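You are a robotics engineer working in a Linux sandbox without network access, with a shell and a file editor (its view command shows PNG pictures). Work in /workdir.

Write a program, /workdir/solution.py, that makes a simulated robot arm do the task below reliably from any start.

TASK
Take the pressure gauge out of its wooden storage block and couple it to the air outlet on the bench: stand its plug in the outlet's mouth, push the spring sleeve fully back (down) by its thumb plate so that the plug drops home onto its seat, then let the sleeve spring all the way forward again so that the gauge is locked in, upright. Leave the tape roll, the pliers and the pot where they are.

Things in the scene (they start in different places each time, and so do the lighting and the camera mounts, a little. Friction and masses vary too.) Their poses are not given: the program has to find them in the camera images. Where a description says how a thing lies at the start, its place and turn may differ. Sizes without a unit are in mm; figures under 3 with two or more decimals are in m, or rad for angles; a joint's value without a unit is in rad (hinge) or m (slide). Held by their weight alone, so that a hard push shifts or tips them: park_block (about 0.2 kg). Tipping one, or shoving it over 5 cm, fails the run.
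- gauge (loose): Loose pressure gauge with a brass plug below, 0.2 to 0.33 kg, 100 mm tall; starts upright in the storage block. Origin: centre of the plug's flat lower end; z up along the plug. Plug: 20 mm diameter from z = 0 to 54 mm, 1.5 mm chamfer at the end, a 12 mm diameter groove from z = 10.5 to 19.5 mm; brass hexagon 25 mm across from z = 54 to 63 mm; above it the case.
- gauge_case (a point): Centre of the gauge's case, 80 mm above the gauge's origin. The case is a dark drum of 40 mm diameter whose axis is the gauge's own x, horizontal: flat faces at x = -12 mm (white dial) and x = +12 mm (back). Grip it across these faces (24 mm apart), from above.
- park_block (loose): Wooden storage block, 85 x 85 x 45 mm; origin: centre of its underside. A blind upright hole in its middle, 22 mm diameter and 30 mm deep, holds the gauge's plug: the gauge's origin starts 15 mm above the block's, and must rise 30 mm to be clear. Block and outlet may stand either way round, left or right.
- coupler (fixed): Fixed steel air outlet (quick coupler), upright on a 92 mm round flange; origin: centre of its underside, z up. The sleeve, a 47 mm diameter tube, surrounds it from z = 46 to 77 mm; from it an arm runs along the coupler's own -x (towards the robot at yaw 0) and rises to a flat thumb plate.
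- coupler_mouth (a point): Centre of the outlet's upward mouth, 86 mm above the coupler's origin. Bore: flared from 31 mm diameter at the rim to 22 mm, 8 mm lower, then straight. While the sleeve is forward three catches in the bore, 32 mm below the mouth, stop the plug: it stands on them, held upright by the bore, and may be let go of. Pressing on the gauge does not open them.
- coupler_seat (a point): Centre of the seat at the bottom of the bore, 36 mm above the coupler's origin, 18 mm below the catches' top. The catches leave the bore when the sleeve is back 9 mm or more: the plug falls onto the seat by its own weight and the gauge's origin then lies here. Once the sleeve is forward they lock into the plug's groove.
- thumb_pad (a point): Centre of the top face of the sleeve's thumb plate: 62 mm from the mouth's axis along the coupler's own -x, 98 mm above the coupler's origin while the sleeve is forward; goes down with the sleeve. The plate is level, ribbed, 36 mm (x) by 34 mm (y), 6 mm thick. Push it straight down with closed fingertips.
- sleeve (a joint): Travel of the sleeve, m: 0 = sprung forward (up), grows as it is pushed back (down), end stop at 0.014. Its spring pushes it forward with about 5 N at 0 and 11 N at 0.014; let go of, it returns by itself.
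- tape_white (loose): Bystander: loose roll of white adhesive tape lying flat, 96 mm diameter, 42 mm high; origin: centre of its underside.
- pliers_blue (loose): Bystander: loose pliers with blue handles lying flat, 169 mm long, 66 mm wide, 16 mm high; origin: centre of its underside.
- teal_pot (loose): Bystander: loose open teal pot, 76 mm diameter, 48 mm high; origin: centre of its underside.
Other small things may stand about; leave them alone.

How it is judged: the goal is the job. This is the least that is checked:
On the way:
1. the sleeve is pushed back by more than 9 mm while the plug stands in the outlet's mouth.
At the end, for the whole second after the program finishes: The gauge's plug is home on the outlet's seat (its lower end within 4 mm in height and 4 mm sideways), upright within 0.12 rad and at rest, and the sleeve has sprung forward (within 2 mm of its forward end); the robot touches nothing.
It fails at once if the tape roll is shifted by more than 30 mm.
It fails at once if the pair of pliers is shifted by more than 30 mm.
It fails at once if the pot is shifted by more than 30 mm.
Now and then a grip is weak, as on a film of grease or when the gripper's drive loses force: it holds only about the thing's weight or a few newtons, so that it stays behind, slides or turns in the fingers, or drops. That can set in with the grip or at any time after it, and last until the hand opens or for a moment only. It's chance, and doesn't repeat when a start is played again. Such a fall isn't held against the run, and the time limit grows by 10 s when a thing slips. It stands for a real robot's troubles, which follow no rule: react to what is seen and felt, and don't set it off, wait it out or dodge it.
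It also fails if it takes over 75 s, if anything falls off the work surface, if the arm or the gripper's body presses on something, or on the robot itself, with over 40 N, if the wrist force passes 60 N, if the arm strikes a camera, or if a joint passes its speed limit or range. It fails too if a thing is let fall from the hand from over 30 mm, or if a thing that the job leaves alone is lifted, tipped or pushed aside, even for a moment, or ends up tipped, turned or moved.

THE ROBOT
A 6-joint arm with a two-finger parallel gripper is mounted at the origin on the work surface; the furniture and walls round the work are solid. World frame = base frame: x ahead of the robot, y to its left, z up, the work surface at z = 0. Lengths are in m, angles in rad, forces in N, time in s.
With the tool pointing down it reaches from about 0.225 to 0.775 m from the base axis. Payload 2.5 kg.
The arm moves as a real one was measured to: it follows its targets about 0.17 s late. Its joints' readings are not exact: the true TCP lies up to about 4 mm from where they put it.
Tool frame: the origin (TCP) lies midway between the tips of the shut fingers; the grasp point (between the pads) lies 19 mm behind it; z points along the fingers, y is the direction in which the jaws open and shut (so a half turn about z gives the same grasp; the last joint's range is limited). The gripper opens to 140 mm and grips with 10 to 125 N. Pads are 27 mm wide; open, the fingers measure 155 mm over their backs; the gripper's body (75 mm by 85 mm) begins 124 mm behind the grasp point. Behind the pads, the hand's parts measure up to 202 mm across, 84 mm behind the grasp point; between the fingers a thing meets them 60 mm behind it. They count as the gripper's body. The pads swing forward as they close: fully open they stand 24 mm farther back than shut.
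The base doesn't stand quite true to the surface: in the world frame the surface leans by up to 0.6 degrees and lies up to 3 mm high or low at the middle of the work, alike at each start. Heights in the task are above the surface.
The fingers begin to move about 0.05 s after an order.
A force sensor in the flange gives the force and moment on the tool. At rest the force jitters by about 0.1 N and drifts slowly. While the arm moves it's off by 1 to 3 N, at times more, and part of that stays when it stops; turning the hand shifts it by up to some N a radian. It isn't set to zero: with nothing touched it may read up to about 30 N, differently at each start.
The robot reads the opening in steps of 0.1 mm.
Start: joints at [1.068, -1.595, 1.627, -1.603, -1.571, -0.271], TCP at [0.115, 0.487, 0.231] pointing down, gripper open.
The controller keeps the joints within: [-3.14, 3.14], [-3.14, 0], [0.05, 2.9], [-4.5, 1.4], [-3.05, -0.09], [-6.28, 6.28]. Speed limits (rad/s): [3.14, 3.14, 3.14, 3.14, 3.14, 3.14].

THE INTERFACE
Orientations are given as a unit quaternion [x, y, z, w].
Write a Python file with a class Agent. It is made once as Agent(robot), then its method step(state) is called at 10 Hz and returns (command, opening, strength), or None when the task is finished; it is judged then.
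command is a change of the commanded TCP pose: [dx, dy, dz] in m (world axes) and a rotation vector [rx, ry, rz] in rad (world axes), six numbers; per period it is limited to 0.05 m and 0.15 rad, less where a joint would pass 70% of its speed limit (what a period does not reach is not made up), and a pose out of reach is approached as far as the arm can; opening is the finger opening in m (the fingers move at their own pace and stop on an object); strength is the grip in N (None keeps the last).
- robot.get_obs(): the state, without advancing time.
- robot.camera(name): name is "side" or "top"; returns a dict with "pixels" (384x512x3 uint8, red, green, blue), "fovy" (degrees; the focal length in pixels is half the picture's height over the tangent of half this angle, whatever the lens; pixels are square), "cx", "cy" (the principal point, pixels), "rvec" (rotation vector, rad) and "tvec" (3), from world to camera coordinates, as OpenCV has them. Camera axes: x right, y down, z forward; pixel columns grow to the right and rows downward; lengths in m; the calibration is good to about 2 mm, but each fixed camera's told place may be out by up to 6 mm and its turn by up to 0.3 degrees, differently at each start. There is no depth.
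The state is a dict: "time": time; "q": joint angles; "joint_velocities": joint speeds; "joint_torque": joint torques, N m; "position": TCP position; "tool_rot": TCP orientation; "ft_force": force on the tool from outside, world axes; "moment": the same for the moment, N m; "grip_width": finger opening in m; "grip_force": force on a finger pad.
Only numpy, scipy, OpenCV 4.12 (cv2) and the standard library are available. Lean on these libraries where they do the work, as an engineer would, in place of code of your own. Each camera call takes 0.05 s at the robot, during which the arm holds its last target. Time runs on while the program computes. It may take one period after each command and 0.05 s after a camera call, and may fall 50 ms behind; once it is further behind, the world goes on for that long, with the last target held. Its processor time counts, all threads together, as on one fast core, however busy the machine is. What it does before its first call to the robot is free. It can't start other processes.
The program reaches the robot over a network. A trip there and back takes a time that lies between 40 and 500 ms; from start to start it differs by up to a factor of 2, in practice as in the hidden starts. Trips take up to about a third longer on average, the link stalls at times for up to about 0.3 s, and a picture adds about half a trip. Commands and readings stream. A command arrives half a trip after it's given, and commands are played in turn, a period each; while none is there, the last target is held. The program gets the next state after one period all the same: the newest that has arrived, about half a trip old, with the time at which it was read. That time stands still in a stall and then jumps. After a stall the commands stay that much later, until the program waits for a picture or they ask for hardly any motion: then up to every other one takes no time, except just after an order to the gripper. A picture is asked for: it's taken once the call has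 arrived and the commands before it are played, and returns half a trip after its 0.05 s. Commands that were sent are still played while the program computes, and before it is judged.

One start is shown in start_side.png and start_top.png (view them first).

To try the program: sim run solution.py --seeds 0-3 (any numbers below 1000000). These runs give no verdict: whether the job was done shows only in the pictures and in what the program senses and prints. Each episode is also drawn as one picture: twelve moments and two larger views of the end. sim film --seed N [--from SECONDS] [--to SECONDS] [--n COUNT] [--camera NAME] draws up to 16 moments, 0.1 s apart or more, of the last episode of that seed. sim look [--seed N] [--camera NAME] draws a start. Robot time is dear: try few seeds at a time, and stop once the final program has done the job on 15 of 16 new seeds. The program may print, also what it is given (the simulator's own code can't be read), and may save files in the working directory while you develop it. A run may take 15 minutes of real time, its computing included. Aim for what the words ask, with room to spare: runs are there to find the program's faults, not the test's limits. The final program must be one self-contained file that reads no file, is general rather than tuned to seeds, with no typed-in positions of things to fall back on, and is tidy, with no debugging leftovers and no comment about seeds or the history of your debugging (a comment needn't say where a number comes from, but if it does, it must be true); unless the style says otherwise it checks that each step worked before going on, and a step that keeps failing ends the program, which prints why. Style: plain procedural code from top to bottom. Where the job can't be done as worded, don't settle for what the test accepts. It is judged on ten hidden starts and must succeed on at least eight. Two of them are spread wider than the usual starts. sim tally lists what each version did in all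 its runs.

View /workdir/start_side.png

View /workdir/start_top.png

```bash
cd /workdir; ls -la; sim --help; sim run --help; sim look --help; sim film --help; nproc; python3 -c "import cv2, scipy; print(cv2.__version__, scipy.__version__)"
```

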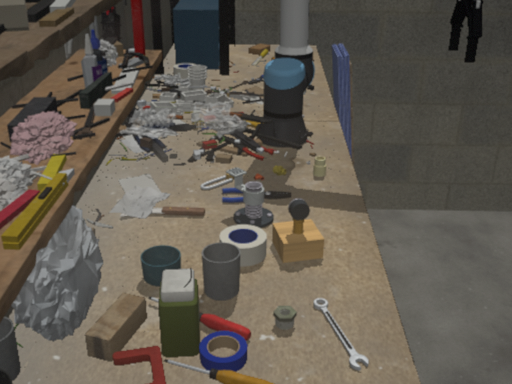

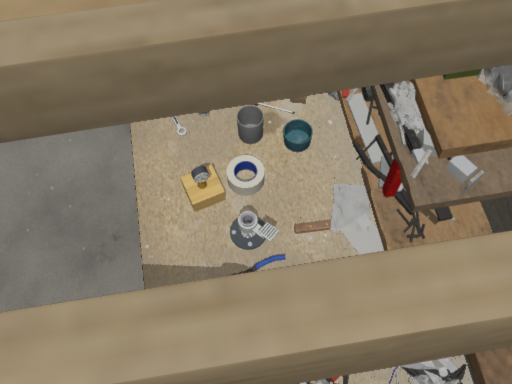

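```text
total 504
drwxr-xr-x  3 agent agent   4096 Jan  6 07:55 .
drwxr-xr-x 23 root  root    4096 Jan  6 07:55 ..
drwxr-xr-x  2 agent agent   4096 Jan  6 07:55 pics
-rw-r--r--  1 agent agent 271659 Jan  1  1970 start_side.png
-rw-r--r--  1 agent agent 225393 Jan  1  1970 start_top.png
usage: sim [-h] {run,look,film,tally} ...

positional arguments:
  {run,look,film,tally}

options:
  -h, --help            show this help message and exit
usage: sim run [-h] [--seeds SEEDS] [--film] program

positional arguments:
  program

options:
  -h, --help     show this help message and exit
  --seeds SEEDS
  --film
usage: sim look [-h] [--seed SEED] [--camera CAMERA]

options:
  -h, --help       show this help message and exit
  --seed SEED
  --camera CAMERA
usage: sim film [-h] [--seed SEED] [--from START] [--to STOP] [--n N]
                [--camera CAMERA]

options:
  -h, --help       show this help message and exit
  --seed SEED
  --from START
  --to STOP
  --n N
  --camera CAMERA
4
4.12.0 1.16.1
```

```bash
cd /workdir; for s in 0 1 2 3 4 5 6 7; do sim look --seed $s; done; ls -la pics; sim tally
```

```text
picture: /workdir/pics/look_1.png
picture: /workdir/pics/look_2.png
picture: /workdir/pics/look_3.png
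picture: /workdir/pics/look_4.png
picture: /workdir/pics/look_5.png
picture: /workdir/pics/look_6.png
picture: /workdir/pics/look_7.png
picture: /workdir/pics/look_8.png
total 2220
drwxr-xr-x 2 agent agent   4096 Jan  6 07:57 .
drwxr-xr-x 3 agent agent   4096 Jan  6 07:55 ..
-rw-r--r-- 1 agent agent 276614 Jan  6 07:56 look_1.png
-rw-r--r-- 1 agent agent 279449 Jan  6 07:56 look_2.png
-rw-r--r-- 1 agent agent 280612 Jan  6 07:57 look_3.png
-rw-r--r-- 1 agent agent 277917 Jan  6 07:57 look_4.png
-rw-r--r-- 1 agent agent 276009 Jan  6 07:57 look_5.png
-rw-r--r-- 1 agent agent 290985 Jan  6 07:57 look_6.png
-rw-r--r-- 1 agent agent 278374 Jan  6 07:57 look_7.png
-rw-r--r-- 1 agent agent 288890 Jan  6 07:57 look_8.png
no runs yet
```

```bash
cd /workdir; for s in 0 1 2 3 4 5 6 7; do sim look --seed $s --camera top; done; python3 -c "
import cv2,numpy as np
for n,o in (('side',1),('top',9)):
    im=[cv2.imread(f'pics/look_{i+o}.png') for i in range(8)]
    print(im[0].shape)
    cv2.imwrite(f'm_{n}.png',np.vstack([np.hstack(im[i:i+3]+[0*im[0]]*(3-len(im[i:i+3]))) for i in (0,3,6)]))
"
```

View /workdir/m_side.png

View /workdir/m_top.png

```text
picture: /workdir/pics/look_9.png
picture: /workdir/pics/look_10.png
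picture: /workdir/pics/look_11.png
picture: /workdir/pics/look_12.png
picture: /workdir/pics/look_13.png
picture: /workdir/pics/look_14.png
picture: /workdir/pics/look_15.png
picture: /workdir/pics/look_16.png
(384, 512, 3)
(384, 512, 3)
```

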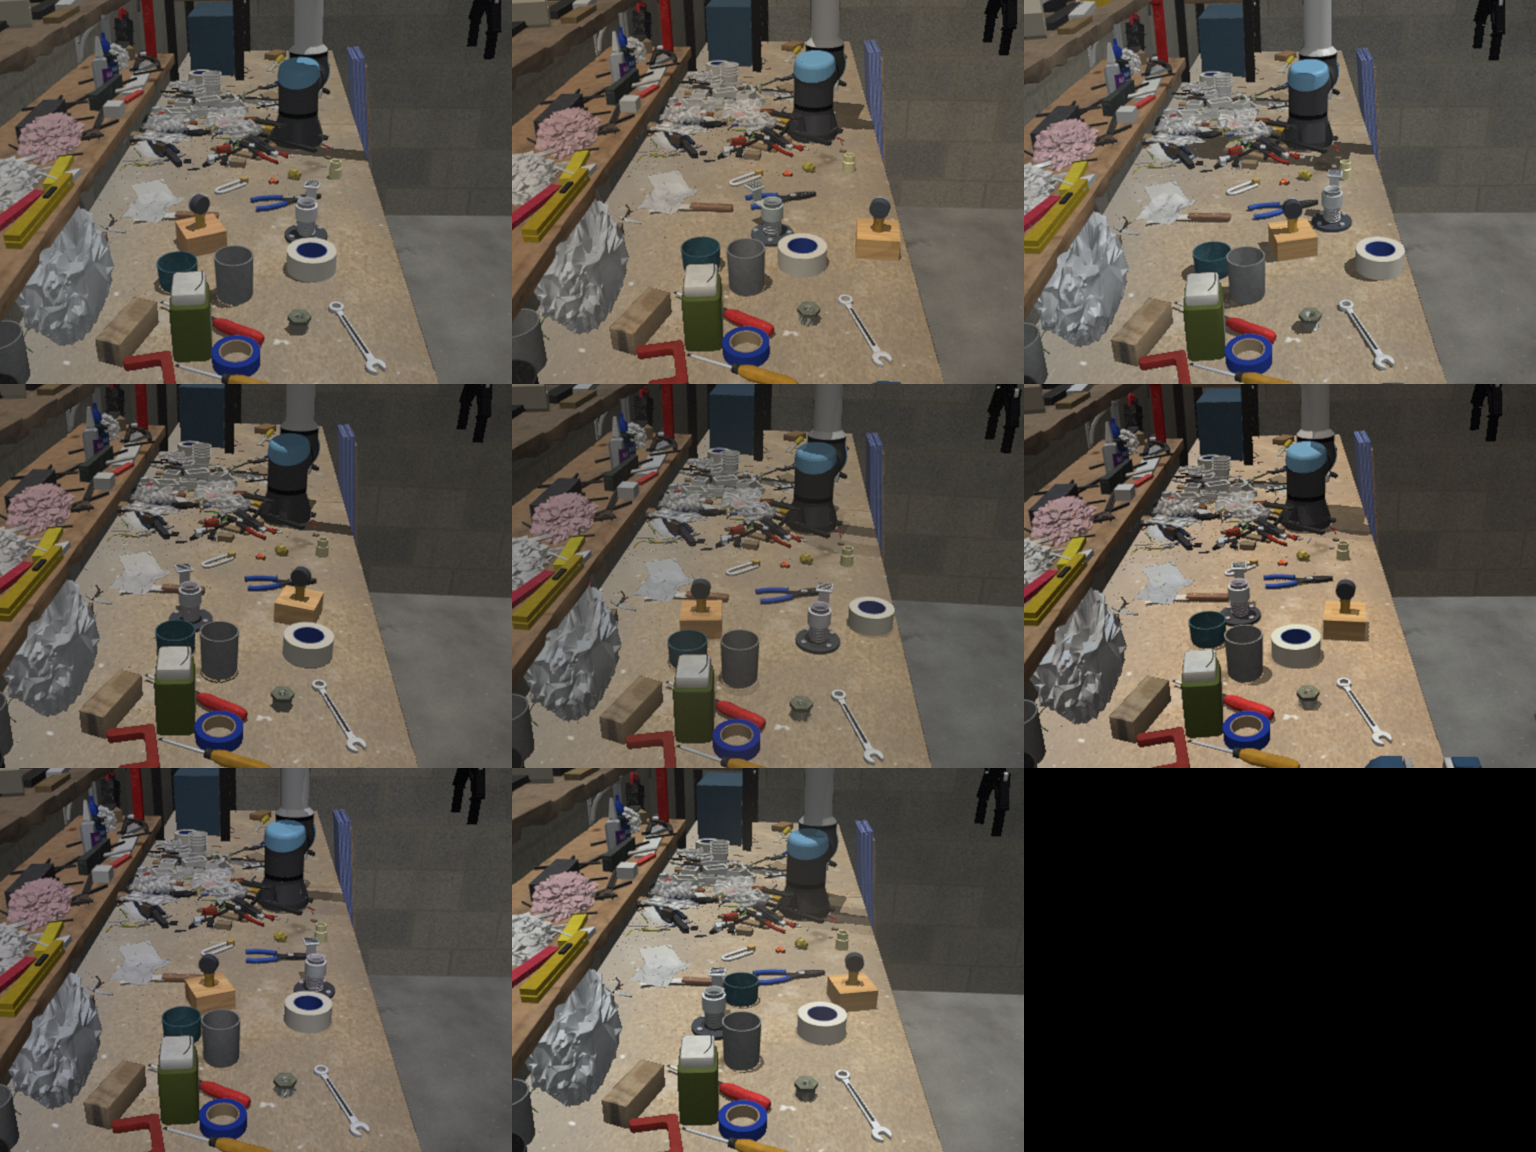

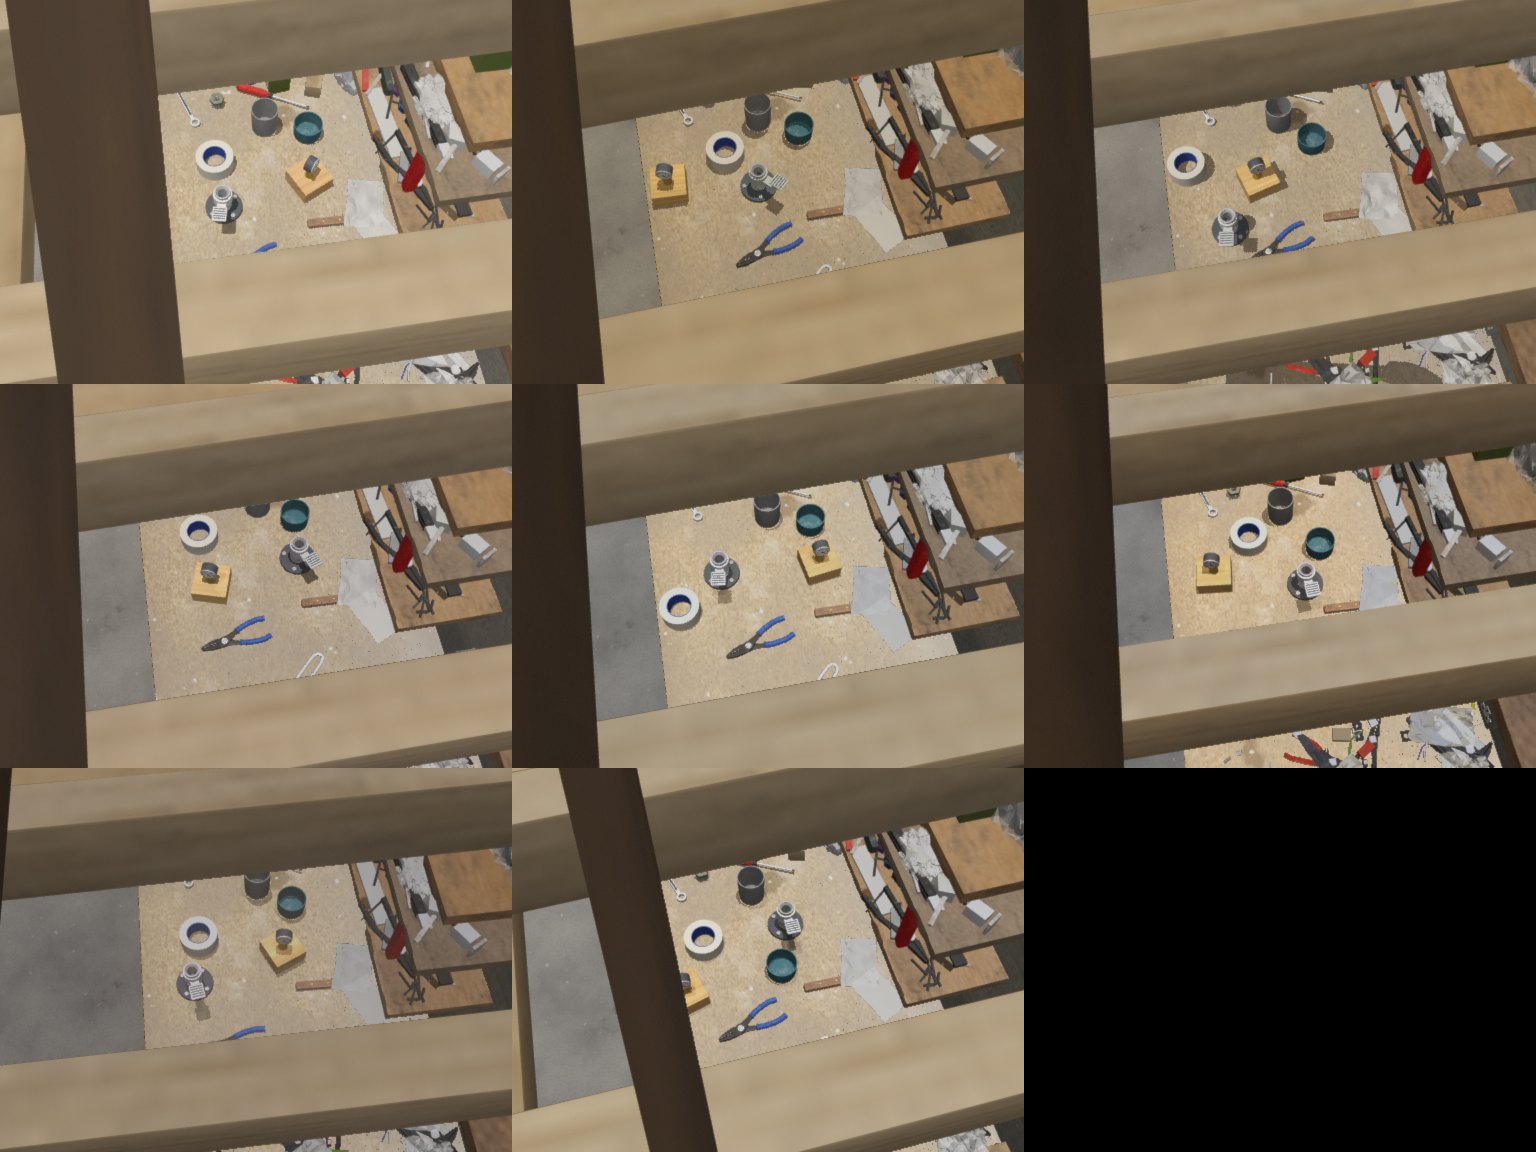

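```bash
cd /workdir; mkdir -p data; cat > cap.py <<'E'
import numpy as np, pickle, time, os
class Agent:
    def __init__(s, robot): s.r=robot
    def step(s, st):
        d={n:s.r.camera(n) for n in ('side','top')}
        d['side2']=s.r.camera('side'); d['st']=st
        name=f'/workdir/data/{time.time_ns()}.pkl'
        pickle.dump(d,open(name,'wb')); print(name, st['time'], s.r.get_obs()['time'])
        for n in ('side','top'): print({k:v for k,v in d[n].items() if k!='pixels'})
        print(st)
        return None
E
time sim run cap.py --seeds 0-1; ls data
```

```text
seed 0: ran (1.95 s)
  peaks (forces smoothed over 0.04 s; joint_speed as a share of its limit): {'wrist_N': 0.02, 'joint_speed': 0.0}
  printed:
    /workdir/data/1799222278363500674.pkl 0.0 0.5917
    {'fovy': 34.699106479514434, 'cx': 251.90651044249216, 'cy': 192.13415162939046, 'rvec': array([ 1.66629457,  1.32853759, -0.85200097]), 'tvec': array([ 0.13248877, -0.15257793,  1.82920711])}
    {'fovy': 37.847398173980736, 'cx': 256.48706996518297, 'cy': 194.46210127605272, 'rvec': array([ 1.54007768, -2.37313008,  0.57299571]), 'tvec': array([0.01456028, 0.5358857 , 1.13506572])}
    {'time': 0.0, 'q': array([ 1.0677  , -1.5945  ,  1.6272  , -1.6035  , -1.5708  , -0.271308]), 'joint_velocities': array([ 0.00053919, -0.00029906, -0.00076339, -0.00051423, -0.0008356 ,
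            0.00046732]), 'joint_torque': array([ 2.84162830e-01, -2.27843798e+01, -2.36925131e+01, -2.67508573e+00,
            7.40631415e-04,  1.60970686e-02]), 'position': array([0.11486057, 0.48663693, 0.23119886]), 'tool_rot': array([7.84129579e-01, 6.20597135e-01, 2.40506432e-06, 9.80756580e-07]), 'ft_force': array([ 3.23529288,  5.62669748, -9.38698347]), 'moment': array([ 0.14865063, -0.18943238, -0.06102357]), 'grip_force': 0.0, 'grip_width': 0.14003000000000002}
seed 1: ran (2.07 s)
  peaks (forces smoothed over 0.04 s; joint_speed as a share of its limit): {'wrist_N': 0.02, 'joint_speed': 0.0}
  printed:
    /workdir/data/1799222278405578335.pkl 0.0 0.7
    {'fovy': 34.699106479514434, 'cx': 251.90651044249216, 'cy': 192.13415162939046, 'rvec': array([ 1.67497166,  1.35645996, -0.84242848]), 'tvec': array([ 0.1426754 , -0.18080301,  1.84870987])}
    {'fovy': 37.847398173980736, 'cx': 256.48706996518297, 'cy': 194.46210127605272, 'rvec': array([ 1.47051047, -2.43349946,  0.55166341]), 'tvec': array([0.02057842, 0.51549323, 1.13924702])}
    {'time': 0.0, 'q': array([ 1.0677  , -1.5945  ,  1.6272  , -1.6035  , -1.5708  , -0.271296]), 'joint_velocities': array([-1.12458337e-06,  8.18256112e-05, -6.48152182e-04, -2.21560866e-04,
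            6.67943336e-04,  1.14907581e-03]), 'joint_torque': array([  0.29284336, -22.83687092, -23.67270109,  -2.66914105,
             0.04497469,   0.037362  ]), 'position': array([0.11486057, 0.48663693, 0.23119886]), 'tool_rot': array([7.84133302e-01, 6.20592430e-01, 2.40507021e-06, 9.80742150e-07]), 'ft_force': array([ 0.67448199, -5.78585158, -2.43194005]), 'moment': array([-0.05257948,  0.02493247, -0.05336812]), 'grip_force': 0.0, 'grip_width': 0.14003000000000002}
2 run
1799222278363500674.pkl
1799222278405578335.pkl

real	0m6.434s
user	0m0.031s
sys	0m0.009s
```

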